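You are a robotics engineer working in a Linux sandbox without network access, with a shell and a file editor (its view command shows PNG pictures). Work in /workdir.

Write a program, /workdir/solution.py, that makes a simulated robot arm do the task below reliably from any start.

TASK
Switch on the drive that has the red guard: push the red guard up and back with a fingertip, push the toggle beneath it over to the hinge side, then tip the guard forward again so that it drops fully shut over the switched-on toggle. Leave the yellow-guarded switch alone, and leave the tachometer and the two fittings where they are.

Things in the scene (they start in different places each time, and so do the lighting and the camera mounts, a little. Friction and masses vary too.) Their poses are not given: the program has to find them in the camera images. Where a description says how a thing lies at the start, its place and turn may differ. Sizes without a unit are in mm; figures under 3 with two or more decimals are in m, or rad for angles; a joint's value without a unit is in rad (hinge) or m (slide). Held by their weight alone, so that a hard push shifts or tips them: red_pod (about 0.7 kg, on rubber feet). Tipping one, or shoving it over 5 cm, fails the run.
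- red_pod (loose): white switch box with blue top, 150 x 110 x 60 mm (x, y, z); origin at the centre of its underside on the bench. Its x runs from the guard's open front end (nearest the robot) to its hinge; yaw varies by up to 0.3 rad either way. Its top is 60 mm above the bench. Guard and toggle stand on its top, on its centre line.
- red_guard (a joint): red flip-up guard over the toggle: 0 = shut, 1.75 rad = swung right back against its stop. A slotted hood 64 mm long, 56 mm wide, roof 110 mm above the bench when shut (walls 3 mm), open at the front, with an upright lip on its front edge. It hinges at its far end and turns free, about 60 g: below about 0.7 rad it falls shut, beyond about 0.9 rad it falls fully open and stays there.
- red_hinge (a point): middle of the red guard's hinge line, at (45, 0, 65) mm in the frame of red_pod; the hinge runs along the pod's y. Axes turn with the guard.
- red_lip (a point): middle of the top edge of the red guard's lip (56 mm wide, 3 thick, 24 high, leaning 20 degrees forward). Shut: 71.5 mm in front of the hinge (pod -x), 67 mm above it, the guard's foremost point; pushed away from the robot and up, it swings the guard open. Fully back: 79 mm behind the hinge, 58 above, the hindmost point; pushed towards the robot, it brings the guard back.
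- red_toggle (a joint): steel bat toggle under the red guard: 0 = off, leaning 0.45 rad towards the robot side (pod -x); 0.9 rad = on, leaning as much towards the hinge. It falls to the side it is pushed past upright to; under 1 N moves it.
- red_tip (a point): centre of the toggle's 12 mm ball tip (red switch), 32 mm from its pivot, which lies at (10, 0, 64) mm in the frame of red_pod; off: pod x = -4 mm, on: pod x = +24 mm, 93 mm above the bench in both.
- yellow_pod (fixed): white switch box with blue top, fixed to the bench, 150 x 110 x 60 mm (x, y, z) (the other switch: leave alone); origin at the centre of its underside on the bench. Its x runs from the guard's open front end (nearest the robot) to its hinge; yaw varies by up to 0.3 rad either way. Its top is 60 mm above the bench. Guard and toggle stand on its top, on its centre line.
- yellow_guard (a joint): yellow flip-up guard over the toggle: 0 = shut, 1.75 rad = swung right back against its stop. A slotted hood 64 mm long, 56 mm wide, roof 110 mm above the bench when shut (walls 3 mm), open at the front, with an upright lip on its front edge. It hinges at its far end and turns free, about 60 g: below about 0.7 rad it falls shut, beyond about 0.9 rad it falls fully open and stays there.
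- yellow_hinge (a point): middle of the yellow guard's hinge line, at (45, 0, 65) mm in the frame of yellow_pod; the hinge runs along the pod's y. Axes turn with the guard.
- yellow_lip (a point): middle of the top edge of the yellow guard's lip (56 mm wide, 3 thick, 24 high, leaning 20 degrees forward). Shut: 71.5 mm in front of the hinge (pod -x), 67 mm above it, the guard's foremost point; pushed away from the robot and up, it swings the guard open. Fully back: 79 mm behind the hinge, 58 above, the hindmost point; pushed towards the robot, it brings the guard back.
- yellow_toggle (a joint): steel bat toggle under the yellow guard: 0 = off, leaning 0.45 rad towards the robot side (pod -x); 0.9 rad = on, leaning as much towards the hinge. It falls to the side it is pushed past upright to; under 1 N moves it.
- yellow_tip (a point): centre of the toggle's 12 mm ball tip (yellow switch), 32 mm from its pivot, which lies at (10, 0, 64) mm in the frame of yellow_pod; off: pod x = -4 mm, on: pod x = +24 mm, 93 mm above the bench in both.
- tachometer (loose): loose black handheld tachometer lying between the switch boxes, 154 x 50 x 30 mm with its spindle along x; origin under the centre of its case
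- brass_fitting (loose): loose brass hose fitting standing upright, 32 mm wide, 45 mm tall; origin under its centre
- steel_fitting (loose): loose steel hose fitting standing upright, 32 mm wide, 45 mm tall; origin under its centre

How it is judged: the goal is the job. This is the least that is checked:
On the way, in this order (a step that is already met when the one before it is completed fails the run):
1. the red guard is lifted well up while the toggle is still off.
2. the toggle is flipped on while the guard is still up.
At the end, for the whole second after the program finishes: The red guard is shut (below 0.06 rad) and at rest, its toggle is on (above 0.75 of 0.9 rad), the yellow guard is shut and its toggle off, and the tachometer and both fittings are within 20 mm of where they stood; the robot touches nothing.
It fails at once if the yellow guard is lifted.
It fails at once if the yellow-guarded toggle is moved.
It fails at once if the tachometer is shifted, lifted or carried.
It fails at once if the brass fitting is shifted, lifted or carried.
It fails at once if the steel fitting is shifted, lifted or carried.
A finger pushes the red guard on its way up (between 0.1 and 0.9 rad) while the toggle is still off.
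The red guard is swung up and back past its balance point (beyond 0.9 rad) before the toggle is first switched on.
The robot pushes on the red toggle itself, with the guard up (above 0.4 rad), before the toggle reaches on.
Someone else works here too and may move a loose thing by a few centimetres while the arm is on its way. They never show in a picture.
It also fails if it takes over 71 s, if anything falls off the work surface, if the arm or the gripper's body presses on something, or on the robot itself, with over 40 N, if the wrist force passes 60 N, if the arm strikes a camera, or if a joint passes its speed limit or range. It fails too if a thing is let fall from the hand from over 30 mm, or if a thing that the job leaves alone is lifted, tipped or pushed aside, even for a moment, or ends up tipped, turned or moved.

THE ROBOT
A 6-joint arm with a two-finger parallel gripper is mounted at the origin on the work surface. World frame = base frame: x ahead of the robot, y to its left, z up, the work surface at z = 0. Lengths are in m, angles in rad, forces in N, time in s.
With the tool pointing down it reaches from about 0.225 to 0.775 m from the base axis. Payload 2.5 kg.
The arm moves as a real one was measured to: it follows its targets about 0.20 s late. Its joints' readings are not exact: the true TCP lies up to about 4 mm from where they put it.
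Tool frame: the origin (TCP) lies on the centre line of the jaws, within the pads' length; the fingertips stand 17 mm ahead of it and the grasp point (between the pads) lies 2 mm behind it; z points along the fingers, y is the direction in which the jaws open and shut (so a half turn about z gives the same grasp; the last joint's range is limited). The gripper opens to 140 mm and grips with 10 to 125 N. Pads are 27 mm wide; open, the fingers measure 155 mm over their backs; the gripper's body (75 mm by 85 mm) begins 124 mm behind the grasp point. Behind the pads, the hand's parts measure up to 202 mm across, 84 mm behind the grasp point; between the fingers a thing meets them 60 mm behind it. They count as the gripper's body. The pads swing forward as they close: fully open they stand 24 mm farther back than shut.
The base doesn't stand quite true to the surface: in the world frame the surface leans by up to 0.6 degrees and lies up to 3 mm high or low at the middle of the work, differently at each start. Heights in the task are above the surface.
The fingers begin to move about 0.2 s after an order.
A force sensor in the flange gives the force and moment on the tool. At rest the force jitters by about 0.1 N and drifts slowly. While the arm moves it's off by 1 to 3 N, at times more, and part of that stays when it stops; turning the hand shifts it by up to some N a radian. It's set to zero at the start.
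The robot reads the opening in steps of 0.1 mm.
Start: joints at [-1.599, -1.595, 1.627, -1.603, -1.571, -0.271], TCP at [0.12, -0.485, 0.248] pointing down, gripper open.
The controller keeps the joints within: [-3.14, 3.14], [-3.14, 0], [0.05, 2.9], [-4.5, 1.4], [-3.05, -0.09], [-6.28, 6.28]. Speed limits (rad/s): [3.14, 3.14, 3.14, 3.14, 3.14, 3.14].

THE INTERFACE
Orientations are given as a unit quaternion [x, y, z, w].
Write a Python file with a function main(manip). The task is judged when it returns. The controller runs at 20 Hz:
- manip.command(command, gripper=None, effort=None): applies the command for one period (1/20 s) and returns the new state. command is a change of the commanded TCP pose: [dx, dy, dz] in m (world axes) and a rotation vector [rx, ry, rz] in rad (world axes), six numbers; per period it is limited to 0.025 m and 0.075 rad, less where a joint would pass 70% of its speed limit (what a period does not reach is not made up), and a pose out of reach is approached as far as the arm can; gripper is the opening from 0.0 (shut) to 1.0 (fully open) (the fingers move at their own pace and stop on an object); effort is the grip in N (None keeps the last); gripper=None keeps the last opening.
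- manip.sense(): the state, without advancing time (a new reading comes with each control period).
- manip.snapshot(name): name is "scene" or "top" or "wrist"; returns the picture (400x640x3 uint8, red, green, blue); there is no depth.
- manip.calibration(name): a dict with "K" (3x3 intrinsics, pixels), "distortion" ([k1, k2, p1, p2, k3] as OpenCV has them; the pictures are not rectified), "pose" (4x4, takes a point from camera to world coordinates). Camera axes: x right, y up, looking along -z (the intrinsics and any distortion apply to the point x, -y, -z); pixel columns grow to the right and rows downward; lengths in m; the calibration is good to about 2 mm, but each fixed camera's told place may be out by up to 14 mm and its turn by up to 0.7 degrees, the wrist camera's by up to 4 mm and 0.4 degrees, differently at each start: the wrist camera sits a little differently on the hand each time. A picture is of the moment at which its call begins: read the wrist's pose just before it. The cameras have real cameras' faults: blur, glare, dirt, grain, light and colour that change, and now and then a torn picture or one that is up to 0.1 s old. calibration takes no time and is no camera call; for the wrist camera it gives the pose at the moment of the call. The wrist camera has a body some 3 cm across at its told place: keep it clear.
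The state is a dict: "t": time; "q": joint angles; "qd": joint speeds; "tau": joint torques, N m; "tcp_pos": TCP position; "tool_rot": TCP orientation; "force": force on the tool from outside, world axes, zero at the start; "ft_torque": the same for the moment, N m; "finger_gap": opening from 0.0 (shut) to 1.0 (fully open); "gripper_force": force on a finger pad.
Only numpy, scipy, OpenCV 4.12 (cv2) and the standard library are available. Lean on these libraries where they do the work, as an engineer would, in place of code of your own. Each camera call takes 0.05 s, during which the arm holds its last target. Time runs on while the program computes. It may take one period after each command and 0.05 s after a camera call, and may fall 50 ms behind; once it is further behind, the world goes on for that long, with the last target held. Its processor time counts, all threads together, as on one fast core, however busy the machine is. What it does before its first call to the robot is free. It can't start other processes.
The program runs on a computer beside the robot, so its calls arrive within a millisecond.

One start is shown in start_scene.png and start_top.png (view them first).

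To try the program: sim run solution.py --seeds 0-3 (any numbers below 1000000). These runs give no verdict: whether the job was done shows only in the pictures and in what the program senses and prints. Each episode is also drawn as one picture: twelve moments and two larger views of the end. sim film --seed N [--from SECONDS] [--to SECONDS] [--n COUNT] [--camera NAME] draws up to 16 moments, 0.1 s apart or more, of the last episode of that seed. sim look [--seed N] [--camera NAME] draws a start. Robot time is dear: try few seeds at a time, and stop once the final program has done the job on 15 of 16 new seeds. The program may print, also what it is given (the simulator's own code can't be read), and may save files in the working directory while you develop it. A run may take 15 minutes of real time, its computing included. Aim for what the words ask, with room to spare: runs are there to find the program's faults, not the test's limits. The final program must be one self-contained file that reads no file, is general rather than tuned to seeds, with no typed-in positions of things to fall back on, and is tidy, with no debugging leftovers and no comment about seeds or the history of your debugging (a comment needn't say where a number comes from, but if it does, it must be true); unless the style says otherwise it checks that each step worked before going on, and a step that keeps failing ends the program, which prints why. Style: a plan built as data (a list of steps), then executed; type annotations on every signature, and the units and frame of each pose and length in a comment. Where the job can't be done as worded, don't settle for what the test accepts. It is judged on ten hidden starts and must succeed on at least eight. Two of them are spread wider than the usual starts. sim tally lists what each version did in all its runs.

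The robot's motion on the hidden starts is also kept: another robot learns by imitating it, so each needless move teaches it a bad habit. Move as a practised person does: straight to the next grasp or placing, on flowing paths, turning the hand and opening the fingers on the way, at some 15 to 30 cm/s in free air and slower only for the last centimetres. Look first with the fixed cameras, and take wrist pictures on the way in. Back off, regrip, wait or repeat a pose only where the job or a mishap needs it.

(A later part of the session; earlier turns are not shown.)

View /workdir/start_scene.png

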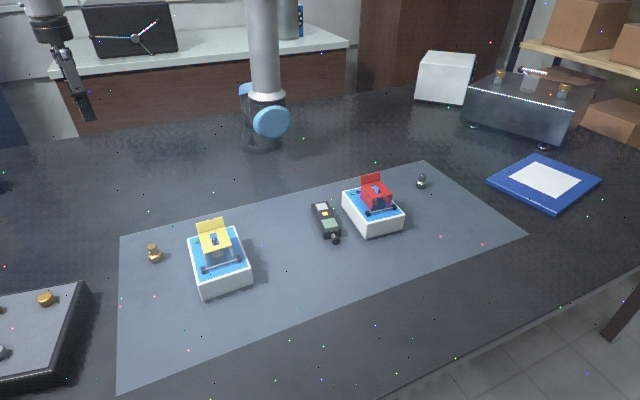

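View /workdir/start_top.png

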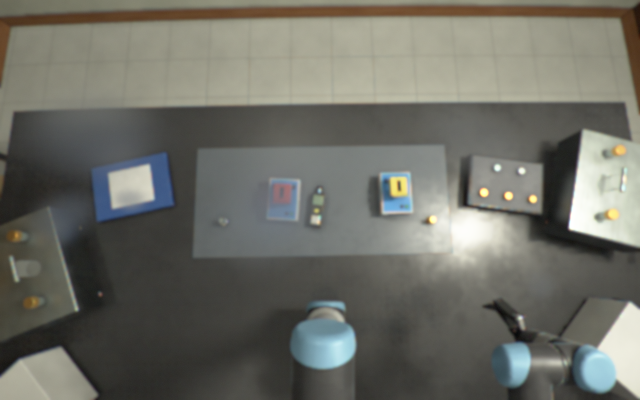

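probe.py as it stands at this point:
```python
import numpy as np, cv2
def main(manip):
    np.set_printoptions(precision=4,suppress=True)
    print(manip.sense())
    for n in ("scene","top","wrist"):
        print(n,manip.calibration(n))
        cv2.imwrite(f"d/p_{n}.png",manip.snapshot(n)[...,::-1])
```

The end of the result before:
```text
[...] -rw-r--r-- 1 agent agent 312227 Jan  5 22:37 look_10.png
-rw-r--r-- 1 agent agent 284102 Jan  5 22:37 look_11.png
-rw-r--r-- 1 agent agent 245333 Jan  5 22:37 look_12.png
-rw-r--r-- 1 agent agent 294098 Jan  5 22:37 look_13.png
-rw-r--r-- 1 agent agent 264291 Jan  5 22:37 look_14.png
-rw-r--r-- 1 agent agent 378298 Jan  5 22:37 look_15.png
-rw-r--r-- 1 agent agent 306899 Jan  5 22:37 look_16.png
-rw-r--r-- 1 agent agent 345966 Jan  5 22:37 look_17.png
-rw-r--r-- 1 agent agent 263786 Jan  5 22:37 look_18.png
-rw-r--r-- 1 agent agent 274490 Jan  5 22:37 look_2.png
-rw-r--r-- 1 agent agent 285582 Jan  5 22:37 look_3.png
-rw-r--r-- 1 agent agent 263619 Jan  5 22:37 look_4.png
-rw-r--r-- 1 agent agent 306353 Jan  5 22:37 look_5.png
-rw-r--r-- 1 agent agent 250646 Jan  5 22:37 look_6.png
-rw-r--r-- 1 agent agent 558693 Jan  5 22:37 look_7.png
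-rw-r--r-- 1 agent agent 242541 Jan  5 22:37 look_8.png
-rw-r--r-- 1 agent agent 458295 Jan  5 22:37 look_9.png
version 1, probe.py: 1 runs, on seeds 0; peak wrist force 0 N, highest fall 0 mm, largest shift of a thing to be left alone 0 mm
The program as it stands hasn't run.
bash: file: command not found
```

```bash
cd /workdir; rm d/look_* d/m_*; python3 -c "
import cv2,numpy as np
I=[cv2.imread(f'pics/look_{s}.png') for s in range(11,19)]
cv2.imwrite(f'd/m.png',np.vstack([np.hstack(I[i:i+2]) for i in range(0,8,2)]))
"
```

View /workdir/d/m.png

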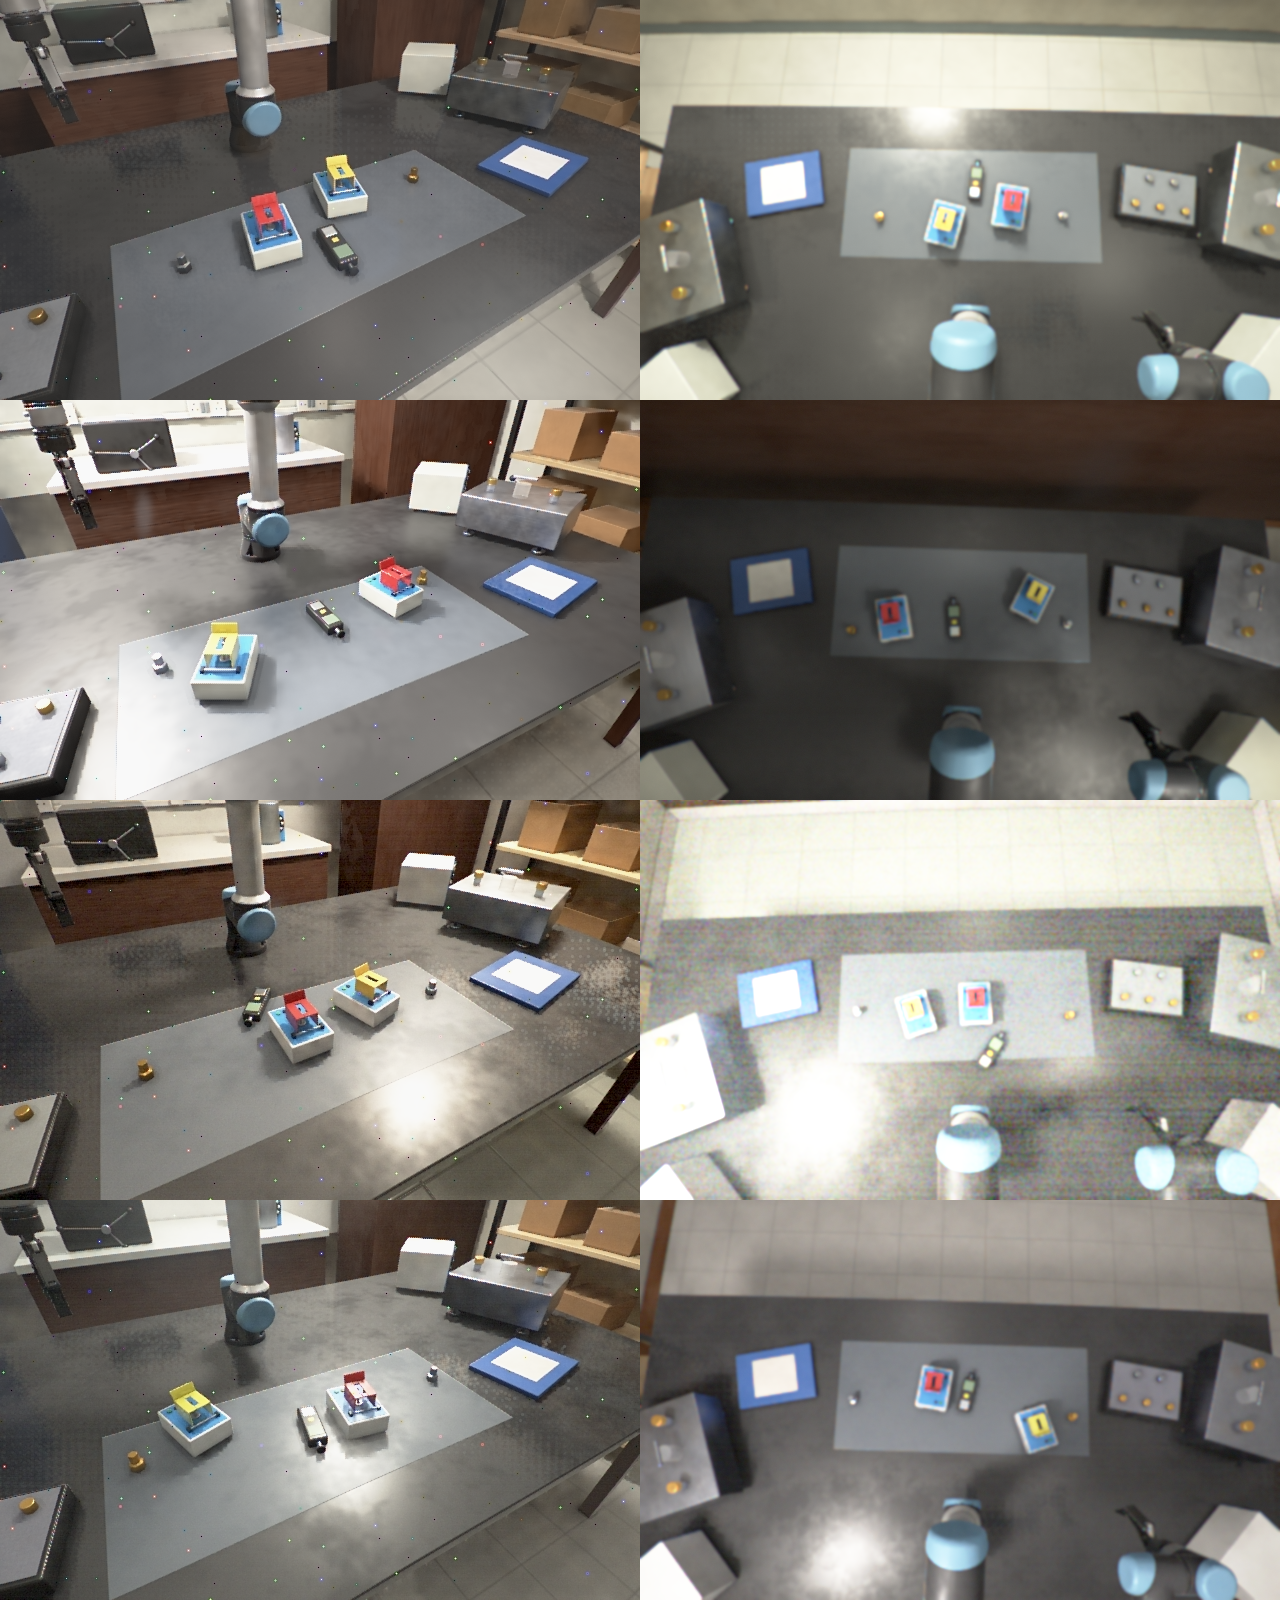

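```bash
cd /workdir; cat > probe.py <<'E'
import numpy as np, cv2, pickle, time
from scipy.spatial.transform import Rotation as R
def proj(c,P):
    T=np.linalg.inv(c['pose']@np.diag([1,-1,-1,1.]))
    return cv2.projectPoints(P.reshape(-1,3),cv2.Rodrigues(T[:3,:3])[0],T[:3,3],c['K'],c['distortion'])[0].reshape(*P.shape[:-1],2).astype(np.float32)
def main(m):
    log=[]
    def snap(n):
        c=m.calibration(n); s=m.sense(); im=m.snapshot(n); log.append((n,c,s,im)); return c,im
    X,Y=np.meshgrid(np.arange(.25,.8,.005),np.arange(-.45,.45,.005),indexing='ij')
    P=np.dstack([X,Y,X*0+.108]); S=0
    for n in('top','scene'):
        c,im=snap(n); f=cv2.medianBlur(im,3).astype(np.float32)
        r=(f[...,0]-f[...,1]-np.abs(f[...,1]-f[...,2]))/(f[...,0]+30)
        S=S+cv2.blur(cv2.remap(np.clip(r,0,1),proj(c,P),None,cv2.INTER_LINEAR),(11,11))
    g=P.reshape(-1,3)[S.argmax()]; print(g,S.max())
    s=m.sense(); p=s['tcp_pos'].copy(); x=R.from_quat(s['tool_rot']).apply([1,0,0]); yaw=np.arctan2(x[1],x[0])
    for tgt,n in((g+[-.10,-.12,.16],40),(g+[-.09,-.03,.13],14),(g+[-.08,0,.08],12)):
        for i in range(n): m.command([*((tgt-p)/n),0,0,-yaw/n],gripper=0.)
        p=tgt;yaw=0
        snap('wrist')
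        for i in range(10): m.command([0]*6)
        snap('wrist')
    snap('scene');snap('top')
    print(m.sense(),p)
    pickle.dump(log,open(f'd/probe_{g[0]:.3f}_{g[1]:.3f}.pkl','wb'))
E
sim run probe.py --seeds 2-5; python3 -c "
import cv2,numpy as np,pickle,glob
rows=[]
for f in sorted(glob.glob('d/probe_*.pkl')):
  L=pickle.load(open(f,'rb'));print(f);rows.append(np.hstack([L[i][3][...,::-1] for i in (2,7)]))
cv2.imwrite('d/m.png',np.vstack(rows))"
```

View /workdir/d/m.png

```text
seed 2: ran (6.6 s)
  peaks (forces smoothed over 0.04 s; joint_speed as a share of its limit): {'wrist_N': 2.1, 'joint_speed': 0.3}
  printed:
    [0.62  0.2   0.108] 0.7510065
    {'t': 5.3, 'q': array([ 0.119832, -1.396404,  1.567296, -1.74168 , -1.5708  ,  0.119832]), 'qd': array([-2.05275974e-03, -8.30860346e-05, -4.09566413e-04, -2.11521355e-04,
           -5.04445236e-05,  6.27424817e-04]), 'tau': array([-1.68352559e-01, -3.12726480e+01, -2.34006886e+01, -2.62858820e+00,
           -1.17066521e-02,  9.28733514e-03]), 'tcp_pos': array([0.53999377, 0.19998674, 0.18802276]), 'tool_rot': array([ 1.00000000e+00,  7.64594430e-12, -3.91398320e-06,  2.32114686e-06]), 'force': array([-0.48305955,  2.21320047,  0.25444178]), 'ft_torque': array([-0.04897623, -0.01156708, -0.02946891]), 'gripper_force': 0.0, 'finger_gap': 0.0} [0.54  0.2   0.188]
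seed 3: ran (6.6 s)
  peaks (forces smoothed over 0.04 s; joint_speed as a share of its limit): {'wrist_N': 0.89, 'joint_speed': 0.13}
  printed:
    [ 0.43  -0.155  0.108] 0.81450063
    {'t': 5.3, 'q': array([-0.774576, -1.881324,  2.016384, -1.705848, -1.5708  , -0.774588]), 'qd': array([ 0.00144053, -0.0004938 ,  0.00096817, -0.00129022,  0.00032016,
            0.00308462]), 'tau': array([ 8.84507093e-03, -9.61028883e+00, -2.35787342e+01, -2.65982383e+00,
           -1.71170931e-02, -1.66910950e-03]), 'tcp_pos': array([ 0.34999251, -0.15501302,  0.18802376]), 'tool_rot': array([ 1.00000000e+00,  6.00000765e-06, -4.26018792e-06, -1.59930801e-06]), 'force': array([-2.23842226, -0.13251104, -0.32596854]), 'ft_torque': array([ 0.00137758,  0.02610797, -0.00038764]), 'gripper_force': 0.0, 'finger_gap': 0.0} [ 0.35  -0.155  0.188]
seed 4: ran (6.6 s)
  peaks (forces smoothed over 0.04 s; joint_speed as a share of its limit): {'wrist_N': 2.27, 'joint_speed': 0.35}
  printed:
    [0.59  0.28  0.108] 0.83129954
    {'t': 5.3, 'q': array([ 0.269664, -1.382196,  1.550268, -1.73886 , -1.5708  ,  0.269664]), 'qd': array([-9.61644341e-04,  4.92079910e-05, -4.29878225e-04,  9.92671550e-04,
           -6.48902406e-04,  3.65078333e-04]), 'tau': array([-9.29930522e-02, -3.15671883e+01, -2.34782605e+01, -2.65445819e+00,
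            1.50333583e-02,  4.33279248e-02]), 'tcp_pos': array([0.50999559, 0.27998399, 0.18802243]), 'tool_rot': array([ 1.00000000e+00,  7.64595807e-12, -3.52364933e-06,  2.87938929e-06]), 'force': array([ 5.12883852, -1.34157192,  0.21421874]), 'ft_torque': array([-0.06434946, -0.1518217 ,  0.0564725 ]), 'gripper_force': 0.0, 'finger_gap': 0.0} [0.51  0.28  0.188]
seed 5: ran (6.6 s)
  peaks (forces smoothed over 0.04 s; joint_speed as a share of its limit): {'wrist_N': 1.37, 'joint_speed': 0.16}
  printed:
    [ 0.595 -0.105  0.108] 0.7283125
    {'t': 5.3, 'q': array([-0.458952, -1.516692,  1.70268 , -1.756788, -1.5708  , -0.458964]), 'qd': array([ 8.72918785e-04,  5.12995640e-04, -7.42674574e-05,  1.26433466e-03,
           -2.69478344e-04,  1.09461994e-03]), 'tau': array([-2.87300712e-01, -2.55053912e+01, -2.34358902e+01, -2.63218124e+00,
            2.21500514e-02,  2.42857124e-02]), 'tcp_pos': array([ 0.51499415, -0.10501542,  0.18802478]), 'tool_rot': array([1.00000000e+00, 5.99999663e-06, 8.32900039e-07, 2.46018198e-06]), 'force': array([-1.96125726, -3.52257322,  0.41852949]), 'ft_torque': array([-0.20019503,  0.14374576,  0.1592049 ]), 'gripper_force': 0.0, 'finger_gap': 0.0} [ 0.515 -0.105  0.188]
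seed 2 drawn, picture: /workdir/pics/film_5_2.png
seed 3 drawn, picture: /workdir/pics/film_5_3.png
seed 4 drawn, picture: /workdir/pics/film_5_4.png
seed 5 drawn, picture: /workdir/pics/film_5_5.png
4 run
d/probe_0.430_-0.155.pkl
d/probe_0.590_0.280.pkl
d/probe_0.595_-0.105.pkl
d/probe_0.620_0.200.pkl
```

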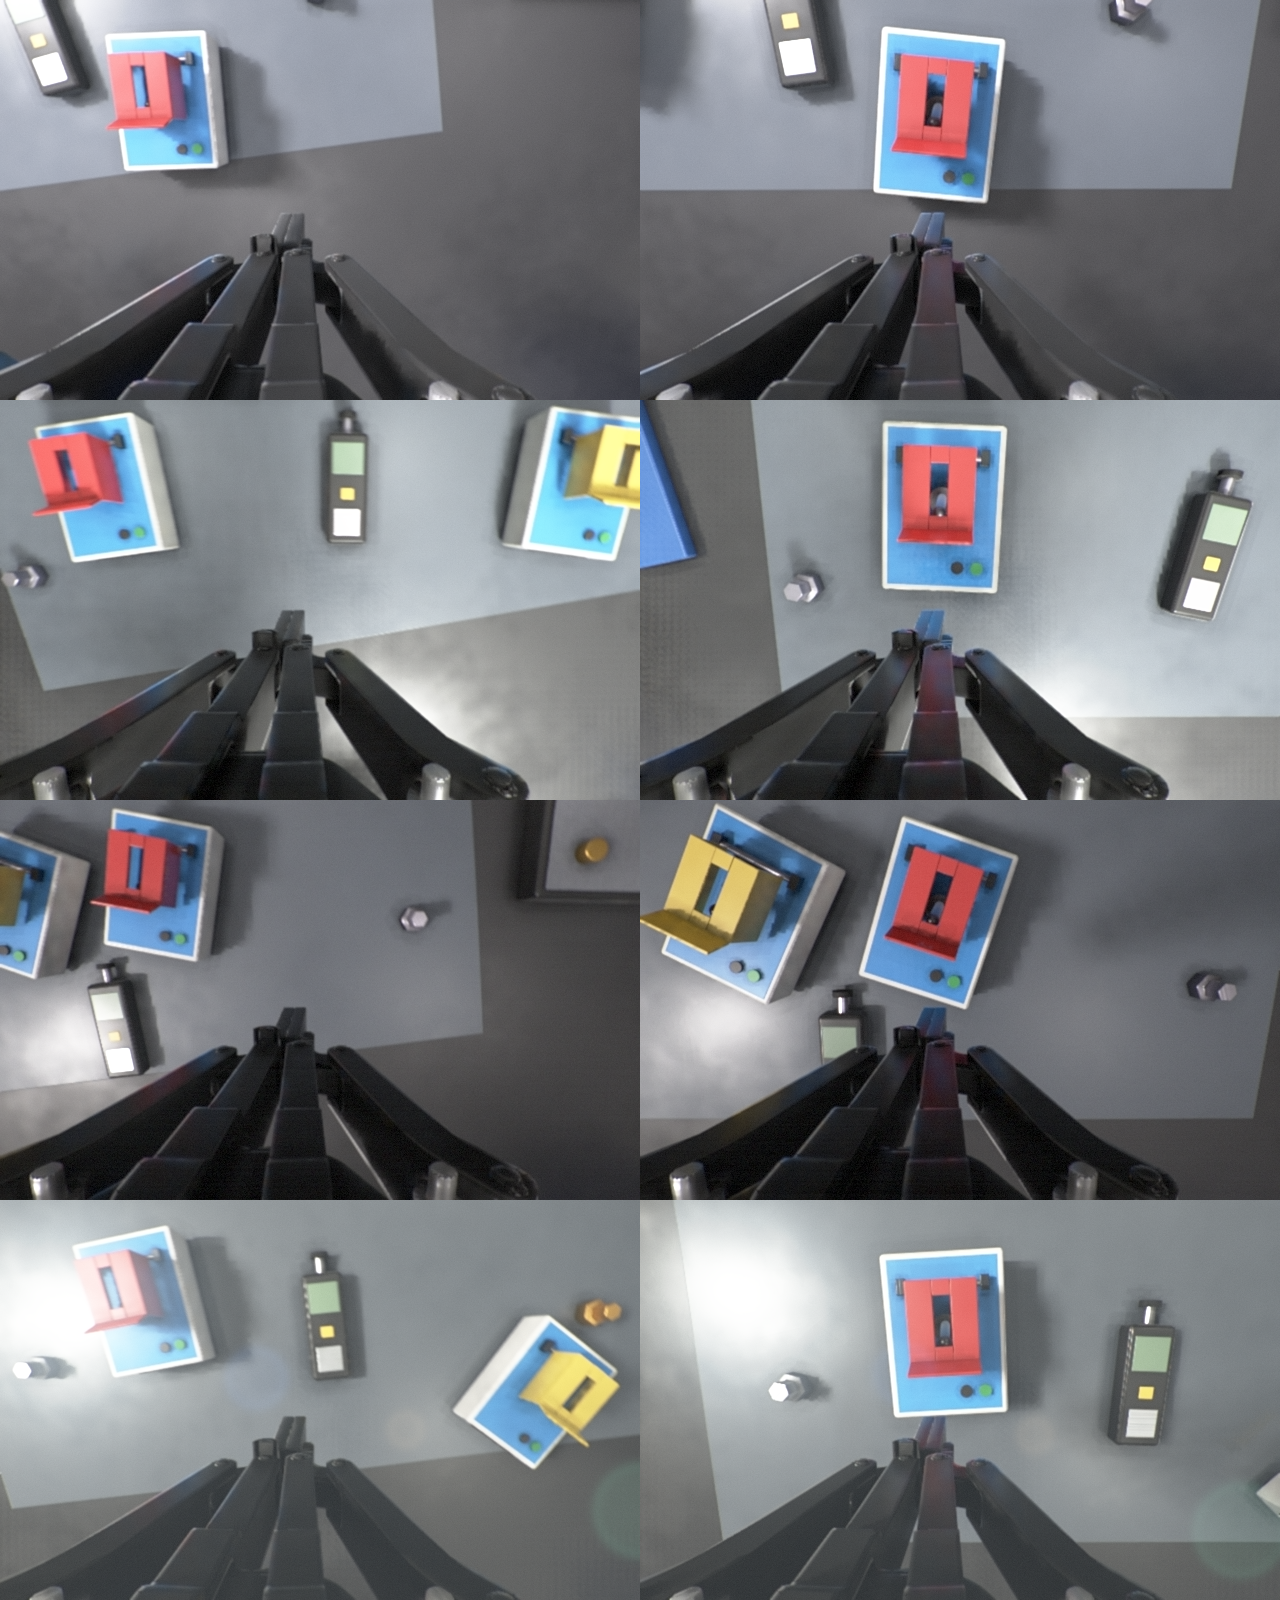

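```bash
cd /workdir; ls . d; cat > a1.py <<'E'
import cv2,numpy as np,pickle,glob
from probe import proj
from scipy.spatial.transform import Rotation as R
np.set_printoptions(precision=4,suppress=True)
rows=[];tips=[]
for f in sorted(glob.glob('d/probe_*.pkl')):
  L=pickle.load(open(f,'rb')); n,c,s,im=L[7]
  T=np.eye(4);T[:3,:3]=R.from_quat(s['tool_rot']).as_matrix();T[:3,3]=s['tcp_pos']
  print(np.linalg.inv(T)@c['pose'],c['K'].ravel())
  g=s['tcp_pos']+[.07,0,0];r=[]
  for z in(.06,.11):
    X,Y=np.meshgrid(g[0]+np.arange(.1,-.1,-.0005),g[1]+np.arange(.1,-.1,-.0005),indexing='ij')
    r.append(cv2.remap(im,proj(c,np.dstack([X,Y,X*0+z])),None,cv2.INTER_CUBIC)[...,::-1])
  t=cv2.resize(im[195:245,265:315,::-1],None,fx=8,fy=8,interpolation=cv2.INTER_CUBIC)
  for y in(-.0075,0,.0075):
    u=proj(c,(T@[.0135,y,.017,1])[None,:3])[0]; cv2.circle(t,(int((u[0]-265+.5)*8),int((u[1]-195+.5)*8)),3,(0,255,0),-1)
  rows.append(np.vstack(r+[t]))
cv2.imwrite('d/m.png',np.hstack(rows))
E
python3 a1.py
```

View /workdir/d/m.png

```text
.:
d
pics
probe.py
start_scene.png
start_top.png

d:
m.png
p_scene.png
p_top.png
p_wrist.png
probe_0.430_-0.155.pkl
probe_0.590_0.280.pkl
probe_0.595_-0.105.pkl
probe_0.620_0.200.pkl
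[[-0.0003  0.9793  0.2025  0.0675]
 [ 1.      0.      0.0013  0.0176]
 [ 0.0012  0.2025 -0.9793 -0.2071]
 [ 0.      0.      0.      1.    ]] [360.3333   0.     320.3333   0.     360.1667 199.8333   0.       0.
   1.    ]
[[-0.0003  0.9793  0.2025  0.0675]
 [ 1.      0.      0.0013  0.0176]
 [ 0.0012  0.2025 -0.9793 -0.2071]
 [ 0.      0.      0.      1.    ]] [360.3333   0.     320.3333   0.     360.1667 199.8333   0.       0.
   1.    ]
[[-0.0003  0.9793  0.2025  0.0675]
 [ 1.      0.      0.0013  0.0176]
 [ 0.0012  0.2025 -0.9793 -0.207 ]
 [ 0.      0.      0.      1.    ]] [360.3333   0.     320.3333   0.     360.1667 199.8333   0.       0.
   1.    ]
[[-0.0003  0.9793  0.2025  0.0675]
 [ 1.      0.      0.0013  0.0176]
 [ 0.0012  0.2025 -0.9793 -0.207 ]
 [ 0.      0.      0.      1.    ]] [360.3333   0.     320.3333   0.     360.1667 199.8333   0.       0.
   1.    ]
```

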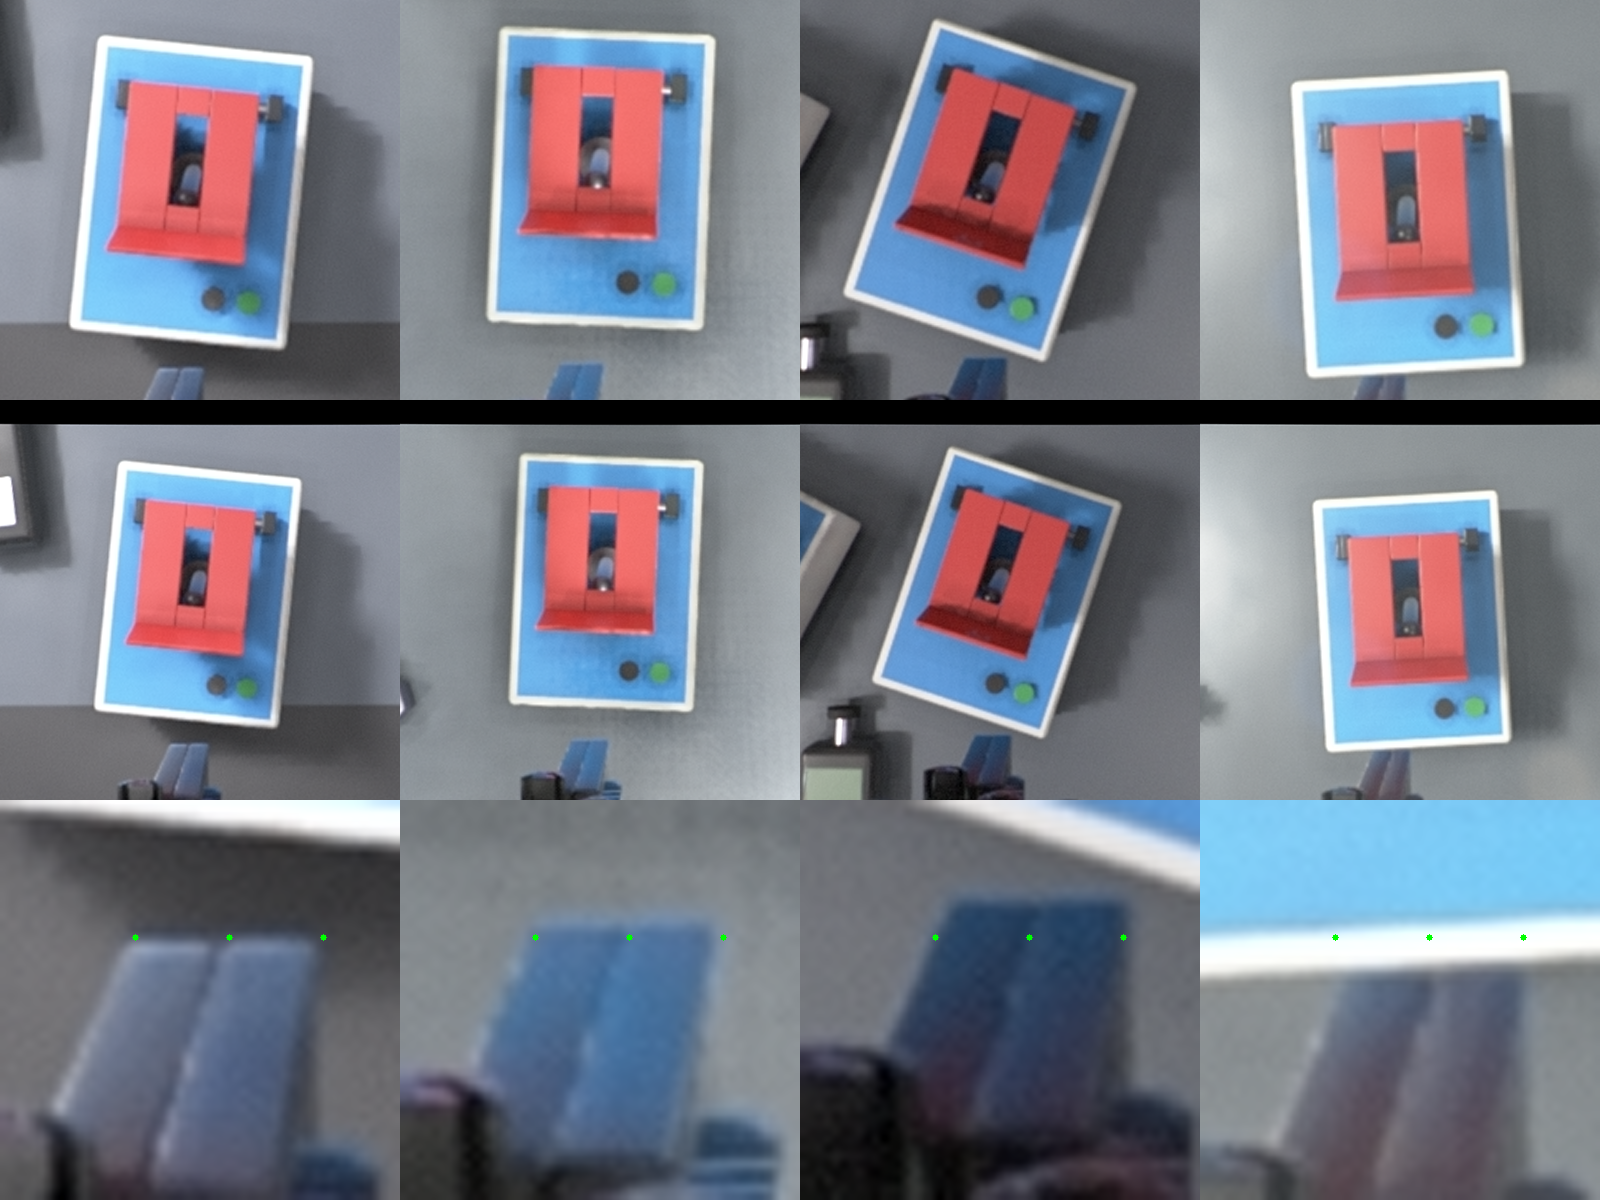

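```bash
cd /workdir; cat > p1.py <<'E'
"""Switch on the red-guarded drive: lift the guard, push the toggle over, tip the guard shut.

The shut jaws, pointing down, serve as one finger. The fixed cameras find the pod, wrist pictures
taken on the way in refine its pose, and the plan (a list of steps in the pod's frame) is run as one
flowing path, each step being checked in a wrist picture as the hand passes its end.

Units are m, rad, s and N. Frames:
  world  the robot's base: x ahead, y left, z up
  pod    centre of the red pod's underside: x towards the hinge, z up
  tool   the TCP: z along the fingers, y along the jaws' travel, x towards the wrist camera
A pod pose is [x, y, z, yaw] (m, rad) in the world frame.
"""
from __future__ import annotations

from dataclasses import dataclass, replace
from typing import Any, Callable

import cv2
import numpy as np
from scipy.interpolate import PchipInterpolator
from scipy.ndimage import gaussian_filter1d, map_coordinates
from scipy.optimize import least_squares
from scipy.spatial.transform import Rotation

cv2.setNumThreads(1)
Array = np.ndarray

# The switch: m, pod frame, guard shut. Pairs are (x, z) unless marked otherwise.
PLATE_HALF = np.array([0.070, 0.050])  # (x, y) half sizes of the blue plate
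PLATE_Z = 0.060
HINGE = np.array([0.045, 0.065])
LIP_TOP = np.array([-0.0265, 0.132])
ROOF_FRONT = np.array([-0.019, 0.110])
ROOF_BACK = np.array([0.045, 0.110])
WALL_FOOT = np.array([-0.019, 0.065])
GUARD_HALF_WIDTH = 0.028
GUARD_STOP = 1.75  # rad
BALL_OFF = np.array([-0.004, 0.093])
BALL_ON = np.array([0.024, 0.093])
BALL_RADIUS = 0.006

# The shut jaws: m, tool frame.
TIP_AHEAD = 0.017  # along z
TIP_HALF_X = 0.0135
TIP_HALF_Y = 0.0075


# ---------------------------------------------------------------- geometry

def pod_frame(pod: Array) -> Array:
    """4x4 transform (m) from the pod frame to the world frame."""
    frame = np.eye(4)
    frame[:3, :3] = Rotation.from_euler("z", pod[3]).as_matrix()
    frame[:3, 3] = pod[:3]
    return frame


def transform(frame: Array, points: Array) -> Array:
    """Points (m, one per row) taken through a 4x4 transform."""
    return points @ frame[:3, :3].T + frame[:3, 3]


def swung(point: Array, angle: float) -> Array:
    """Where a point (x, z in m, pod frame) of the shut guard lies at a guard angle (rad)."""
    c, s = np.cos(angle), np.sin(angle)
    return HINGE + np.array([[c, s], [-s, c]]) @ (point - HINGE)


# ---------------------------------------------------------------- vision

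@dataclass(frozen=True)
class View:
    """A picture and the camera that took it."""
    image: Array  # RGB
    intrinsics: Array  # px
    distortion: Array
    pose: Array  # 4x4, m, camera (OpenCV axes) to world frame

    def project(self, points: Array) -> Array:
        """Pixels (column, row) of points (m, world frame)."""
        local = transform(np.linalg.inv(self.pose), points)
        return cv2.projectPoints(local, np.zeros(3), np.zeros(3), self.intrinsics, self.distortion)[0][:, 0]

    def rectify(self, pod: Array, height: float, cells: int, cell: float) -> tuple[Array, Array]:
        """The picture laid on the plane z = height (m, pod frame), and the mask of the part in view.

        Rows run along the pod's x and columns along its y, `cells` cells of `cell` m to either side.
        """
        grid = np.array([[0, cell, -cells * cell], [cell, 0, -cells * cell], [0, 0, height], [0, 0, 1]])
        to_camera = (np.linalg.inv(self.pose) @ pod_frame(pod) @ grid)[:3]
        u, v = cv2.initUndistortRectifyMap(self.intrinsics, self.distortion, np.linalg.inv(to_camera),
                                           np.eye(3), (2 * cells + 1,) * 2, cv2.CV_32FC1)
        seen = (u >= 0) & (v >= 0) & (u < self.image.shape[1] - 1) & (v < self.image.shape[0] - 1)
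        flat = cv2.remap(self.image, u, v, cv2.INTER_LINEAR, borderMode=cv2.BORDER_REPLICATE)
        return flat.astype(np.float32), seen


def redness(rgb: Array) -> Array:
    """Above zero on red; zero on grey, yellow and blue."""
    r, g, b = np.moveaxis(rgb, -1, 0)
    return np.maximum(r - g - np.abs(g - b), 0) / (r + 30)


def blueness(rgb: Array) -> Array:
    """Above zero on the plate's blue; zero on grey, red and yellow."""
    r, g, b = np.moveaxis(rgb, -1, 0)
    return np.maximum((g + b) / 2 - r, 0) / (b + 30)


def search_pod(views: list[View], around: Array, reach: float, cell: float) -> tuple[Array, float]:
    """Rough pose of the blue plate with a red roof on it, and the quality of the match (1 at best).

    The search covers `reach` m to either side of the pod pose `around`, in steps of `cell` m.
    """
    half = round(0.092 / cell)
    cells = half + round(reach / cell)
    red, blue = np.zeros((2, 2 * cells + 1, 2 * cells + 1), np.float32)
    for view in views:
        flat, seen = view.rectify(around, ROOF_FRONT[1], cells, cell)
        red += redness(flat) * seen
        flat, seen = view.rectify(around, PLATE_Z, cells, cell)
        blue += (blueness(flat) + redness(flat)) * seen
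    side = round(2 * GUARD_HALF_WIDTH / cell) | 1
    roof = cv2.blur(red, (side, side))
    offset = round((LIP_TOP[0] + ROOF_BACK[0]) / 2 / cell)
    roof = roof[half + offset:offset - half, half:-half]
    roof = np.clip(roof / max(0.7 * roof.max(), 0.05), 0, 1)

    x, y = np.mgrid[-half:half + 1, -half:half + 1] * cell
    turns = np.linspace(-0.48, 0.48, 17)  # rad
    scores = []
    for turn in turns:
        c, s = np.cos(turn), np.sin(turn)
        plate = (np.abs(c * x + s * y) < PLATE_HALF[0]) & (np.abs(c * y - s * x) < PLATE_HALF[1])
        scores.append(roof * cv2.matchTemplate(blue, plate.astype(np.float32), cv2.TM_CCOEFF_NORMED))
    k, i, j = np.unravel_index(np.argmax(scores), np.shape(scores))
    shift = np.array([i + half - cells, j + half - cells, 0]) * cell
    return np.append(transform(pod_frame(around), shift), around[3] + turns[k]), float(scores[k][i, j])


def plate_edges(view: View, pod: Array, band: float) -> tuple[Array, Array]:
    """Points where the blue plate meets its white rim, and their outward normals (x, y; m, pod frame).

    They are sought within `band` m of where the pod pose puts them.
    """
    cell, cells = 0.0005, 180
    flat, seen = view.rectify(pod, PLATE_Z, cells, cell)
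    flat = cv2.blur(flat, (3, 3))
    across = np.arange(-band, band, cell)
    margin = 5  # cells to either side of an edge at which its colours are read
    points, normals = [], []
    for normal in np.array([[1, 0], [-1, 0], [0, 1], [0, -1]]):
        along = np.abs(normal[::-1])
        stations = (normal + np.linspace(-0.88, 0.88, 24)[:, None] * along) * PLATE_HALF
        samples = stations[:, None] + across[:, None] * normal
        i, j = np.moveaxis(np.rint(samples / cell).astype(int) + cells, -1, 0)
        colour = flat[i, j]
        rise = gaussian_filter1d(colour[..., 0], 1.5, axis=1, order=1)
        inner, outer = np.roll(colour, margin, axis=1), np.roll(colour, -margin, axis=1)
        is_rim = (blueness(inner) > 1.5 * blueness(outer) + 0.02) & (redness(outer) < 0.08)
        rise *= is_rim & np.roll(seen[i, j], -margin, axis=1)
        rise[:, :margin] = rise[:, -margin:] = 0
        found = np.flatnonzero(rise.max(axis=1) > 1.5)
        points.append(samples[found, rise[found].argmax(axis=1)])
        normals.append(np.tile(normal, (len(found), 1)))
    return np.vstack(points), np.vstack(normals)


def fit_pod(view: View, guess: Array) -> Array | None:
    """Pod pose from the plate's outline in a wrist picture; None if too little of the outline fits."""
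    pod, quality = search_pod([view], guess, reach=0.075, cell=0.003)
    if quality < 0.4:
        return None
    for band in (0.016, 0.007):  # m
        points, normals = plate_edges(view, pod, band)
        if len(points) < 40:
            return None
        nominal = np.abs(normals) @ PLATE_HALF
        outward = (points * normals).sum(axis=1) - nominal
        lever = points[:, 0] * normals[:, 1] - points[:, 1] * normals[:, 0]
        model = np.column_stack([normals, lever, nominal])
        fit = least_squares(lambda p: model @ p - outward, np.zeros(4), lambda p: model,
                            loss="soft_l1", f_scale=0.0005, x_scale="jac", max_nfev=25)
        dx, dy, turn, growth = fit.x
        # A plate that looks larger than it should lies nearer to the camera.
        eye = view.pose[:3, 3]
        centre = eye + (transform(pod_frame(pod), np.array([dx, dy, PLATE_Z])) - eye) / (1 + growth)
        pod = np.append(centre - [0, 0, PLATE_Z], pod[3] + turn)
    _, per_side = np.unique(normals[np.abs(fit.fun) < 0.0012], axis=0, return_counts=True)
    sound = len(per_side) == 4 and per_side.min() >= 3 and per_side.sum() >= 45 and abs(pod[2]) < 0.02
    return pod if sound else None


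def guard_angle(view: View, pod: Array) -> float:
    """Guard angle (rad) whose outline best covers the red in the picture; nan if none does."""
    angles = np.linspace(0, GUARD_STOP, 15)
    corners = np.array([[x, y, z] for angle in angles
                        for x, z in (swung(p, angle) for p in (LIP_TOP, ROOF_FRONT, ROOF_BACK, HINGE, WALL_FOOT))
                        for y in (-GUARD_HALF_WIDTH, GUARD_HALF_WIDTH)])  # m, pod frame
    faces = ([0, 1, 3, 2], [2, 3, 5, 4], [2, 4, 6, 8], [3, 5, 7, 9])  # lip, roof and side walls
    pixels = np.rint(view.project(transform(pod_frame(pod), corners)) / 2).astype(np.int32)
    red = redness(cv2.pyrDown(view.image).astype(np.float32))
    masks = np.zeros((len(angles), *red.shape), np.uint8)
    for mask, outline in zip(masks, pixels.reshape(len(angles), -1, 2)):
        for face in faces:
            cv2.fillConvexPoly(mask, outline[face], 1)
    swept = masks.any(axis=0)
    inside, red = masks[:, swept], red[swept]
    match = inside @ red / (np.sqrt(inside.sum(axis=1)) * np.linalg.norm(red) + 1e-9)
    return float(angles[match.argmax()]) if match.max() > 0.6 else float("nan")


def mount_error(views: list[View], tool: Array) -> Array:
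    """Shift (m, camera frame) of the wrist camera that puts the shut fingertips where they are seen.

    `tool` is the tool's pose (4x4, m, world frame) in the last view. The fingers' outline is the
    one that all the views share.
    """
    view = views[-1]
    across, down = np.linspace(-TIP_HALF_Y, TIP_HALF_Y, 16), np.linspace(TIP_AHEAD - 0.022, TIP_AHEAD, 16)
    edges = [np.array([[TIP_HALF_X, y, TIP_AHEAD] for y in across]),  # m, tool frame
             np.array([[TIP_HALF_X, y, z] for y in (-TIP_HALF_Y, TIP_HALF_Y) for z in down])]
    end, sides = (view.project(transform(tool, edge))[:, ::-1] for edge in edges)  # px (row, column)
    corner = np.rint(end.mean(axis=0)).astype(int) - 32
    crops = np.array([v.image[corner[0]:corner[0] + 64, corner[1]:corner[1] + 64] for v in views], np.float32)
    shifts = np.mgrid[-10:10.1:0.5, -10:10.1:0.5].reshape(2, -1)  # px
    score = np.ones(shifts.shape[1])
    for axis, pixels in ((1, end), (2, sides)):
        slope = np.linalg.norm(gaussian_filter1d(crops, 0.8, axis=axis, order=1), axis=-1)
        shared = np.exp(np.log(slope + 1).mean(axis=0))
        score *= map_coordinates(shared, (pixels - corner).T[:, :, None] + shifts[:, None], order=1).mean(axis=0)
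    row, column = shifts[:, score.argmax()]
    depth = transform(np.linalg.inv(view.pose) @ tool, edges[0].mean(axis=0))[2]
    return -np.array([column, row, 0]) * depth / view.intrinsics[0, 0]
E
cat > a2.py <<'E'
from p1 import *
import pickle,glob,time
np.set_printoptions(precision=4,suppress=True)
def V(e): return View(e[3],e[1]['K'],e[1]['distortion'],e[1]['pose']@np.diag([1,-1,-1,1.]))
for f in sorted(glob.glob('d/probe_*.pkl')):
  L=pickle.load(open(f,'rb'));print(f)
  for vs in ([0],[1],[0,1]):
    t=time.time();pod,q=search_pod([V(L[i]) for i in vs],np.array([.5,0,0,0]),.42,.005);print(pod,q,time.time()-t)
  for e in L[2:8]:
    t=time.time();p=fit_pod(V(e),pod);t1=time.time();print('  ',p,None if p is None else guard_angle(V(e),p),round(t1-t,3),round(time.time()-t1,3))
  s=L[7][2];T=np.eye(4);T[:3,:3]=Rotation.from_quat(s['tool_rot']).as_matrix();T[:3,3]=s['tcp_pos']
  t=time.time();print(mount_error([V(e) for e in L[2:8]],T),time.time()-t)
E
python3 a2.py
```

```text
d/probe_0.430_-0.155.pkl
[ 0.425 -0.16   0.    -0.06 ] 0.80995774269104 0.022128820419311523
[ 0.38  -0.145  0.    -0.12 ] 0.6250192523002625 0.011880159378051758
[ 0.43  -0.155  0.     0.   ] 0.7792255878448486 0.012942314147949219
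   [ 0.4233 -0.1466 -0.0087 -0.0906] 0.0 0.024 0.002
   [ 0.4229 -0.1485 -0.0078 -0.0986] 0.0 0.023 0.002
   [ 0.4232 -0.1489 -0.0078 -0.0936] 0.0 0.022 0.002
   [ 0.4234 -0.1499 -0.0071 -0.0983] 0.0 0.021 0.002
   [ 0.4236 -0.15   -0.0068 -0.0965] 0.0 0.023 0.002
   [ 0.4238 -0.1504 -0.0059 -0.0983] 0.0 0.024 0.002
[ 0.0006 -0.0003 -0.    ] 0.0042231082916259766
d/probe_0.590_0.280.pkl
[0.585 0.28  0.    0.   ] 0.8309618830680847 0.01187443733215332
[ 0.52   0.325  0.    -0.48 ] 0.5356996655464172 0.011562347412109375
[0.575 0.285 0.    0.   ] 0.7360089421272278 0.01279449462890625
   [ 0.5933  0.3135 -0.0075  0.0163] 0.0 0.022 0.002
   [ 0.5904  0.2809 -0.0062 -0.0448] 0.0 0.02 0.002
   [ 0.5911  0.281  -0.0063 -0.0404] 0.0 0.021 0.002
   [ 0.5914  0.2802 -0.0055 -0.0441] 0.0 0.021 0.002
   [ 0.5914  0.2803 -0.0056 -0.0398] 0.0 0.021 0.002
   [ 0.5916  0.28   -0.0044 -0.0423] 0.0 0.022 0.002
[ 0.0003  0.0006 -0.    ] 0.0038738250732421875
d/probe_0.595_-0.105.pkl
[ 0.585 -0.1    0.    -0.3  ] 0.7585352659225464 0.01154017448425293
[ 0.54 -0.09  0.   -0.18] 0.6638604402542114 0.010757207870483398
[ 0.585 -0.1    0.    -0.3  ] 0.778976559638977 0.012803077697753906
   [ 0.5905 -0.0978 -0.0078 -0.3118] 0.0 0.02 0.002
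   [ 0.5901 -0.0991 -0.0068 -0.32  ] 0.0 0.021 0.002
   [ 0.5903 -0.0987 -0.0074 -0.3159] 0.0 0.021 0.002
   [ 0.5904 -0.0995 -0.0067 -0.3192] 0.0 0.019 0.001
   [ 0.591  -0.0984 -0.0086 -0.3279] 0.0 0.021 0.002
   [ 0.5906 -0.0995 -0.0062 -0.3189] 0.0 0.019 0.002
[-0.0013  0.0029 -0.    ] 0.0038094520568847656
d/probe_0.620_0.200.pkl
[0.615 0.205 0.    0.06 ] 0.8546555042266846 0.011103391647338867
[ 0.55  0.23  0.   -0.48] 0.5906348824501038 0.010436058044433594
[0.605 0.205 0.    0.   ] 0.7962435483932495 0.011743545532226562
   [ 0.5981  0.1997 -0.0071  0.0636] 0.0 0.023 0.002
   [ 0.5977  0.1968 -0.0061  0.0549] 0.0 0.023 0.002
   [ 0.5979  0.1968 -0.0061  0.0582] 0.0 0.023 0.002
   [ 0.598   0.1961 -0.0053  0.0555] 0.0 0.023 0.002
   [ 0.5979  0.1963 -0.0048  0.0561] 0.0 0.023 0.002
   [ 0.598   0.1962 -0.0043  0.0551] 0.0 0.023 0.002
[-0.001  -0.0029 -0.    ] 0.0038292407989501953
```

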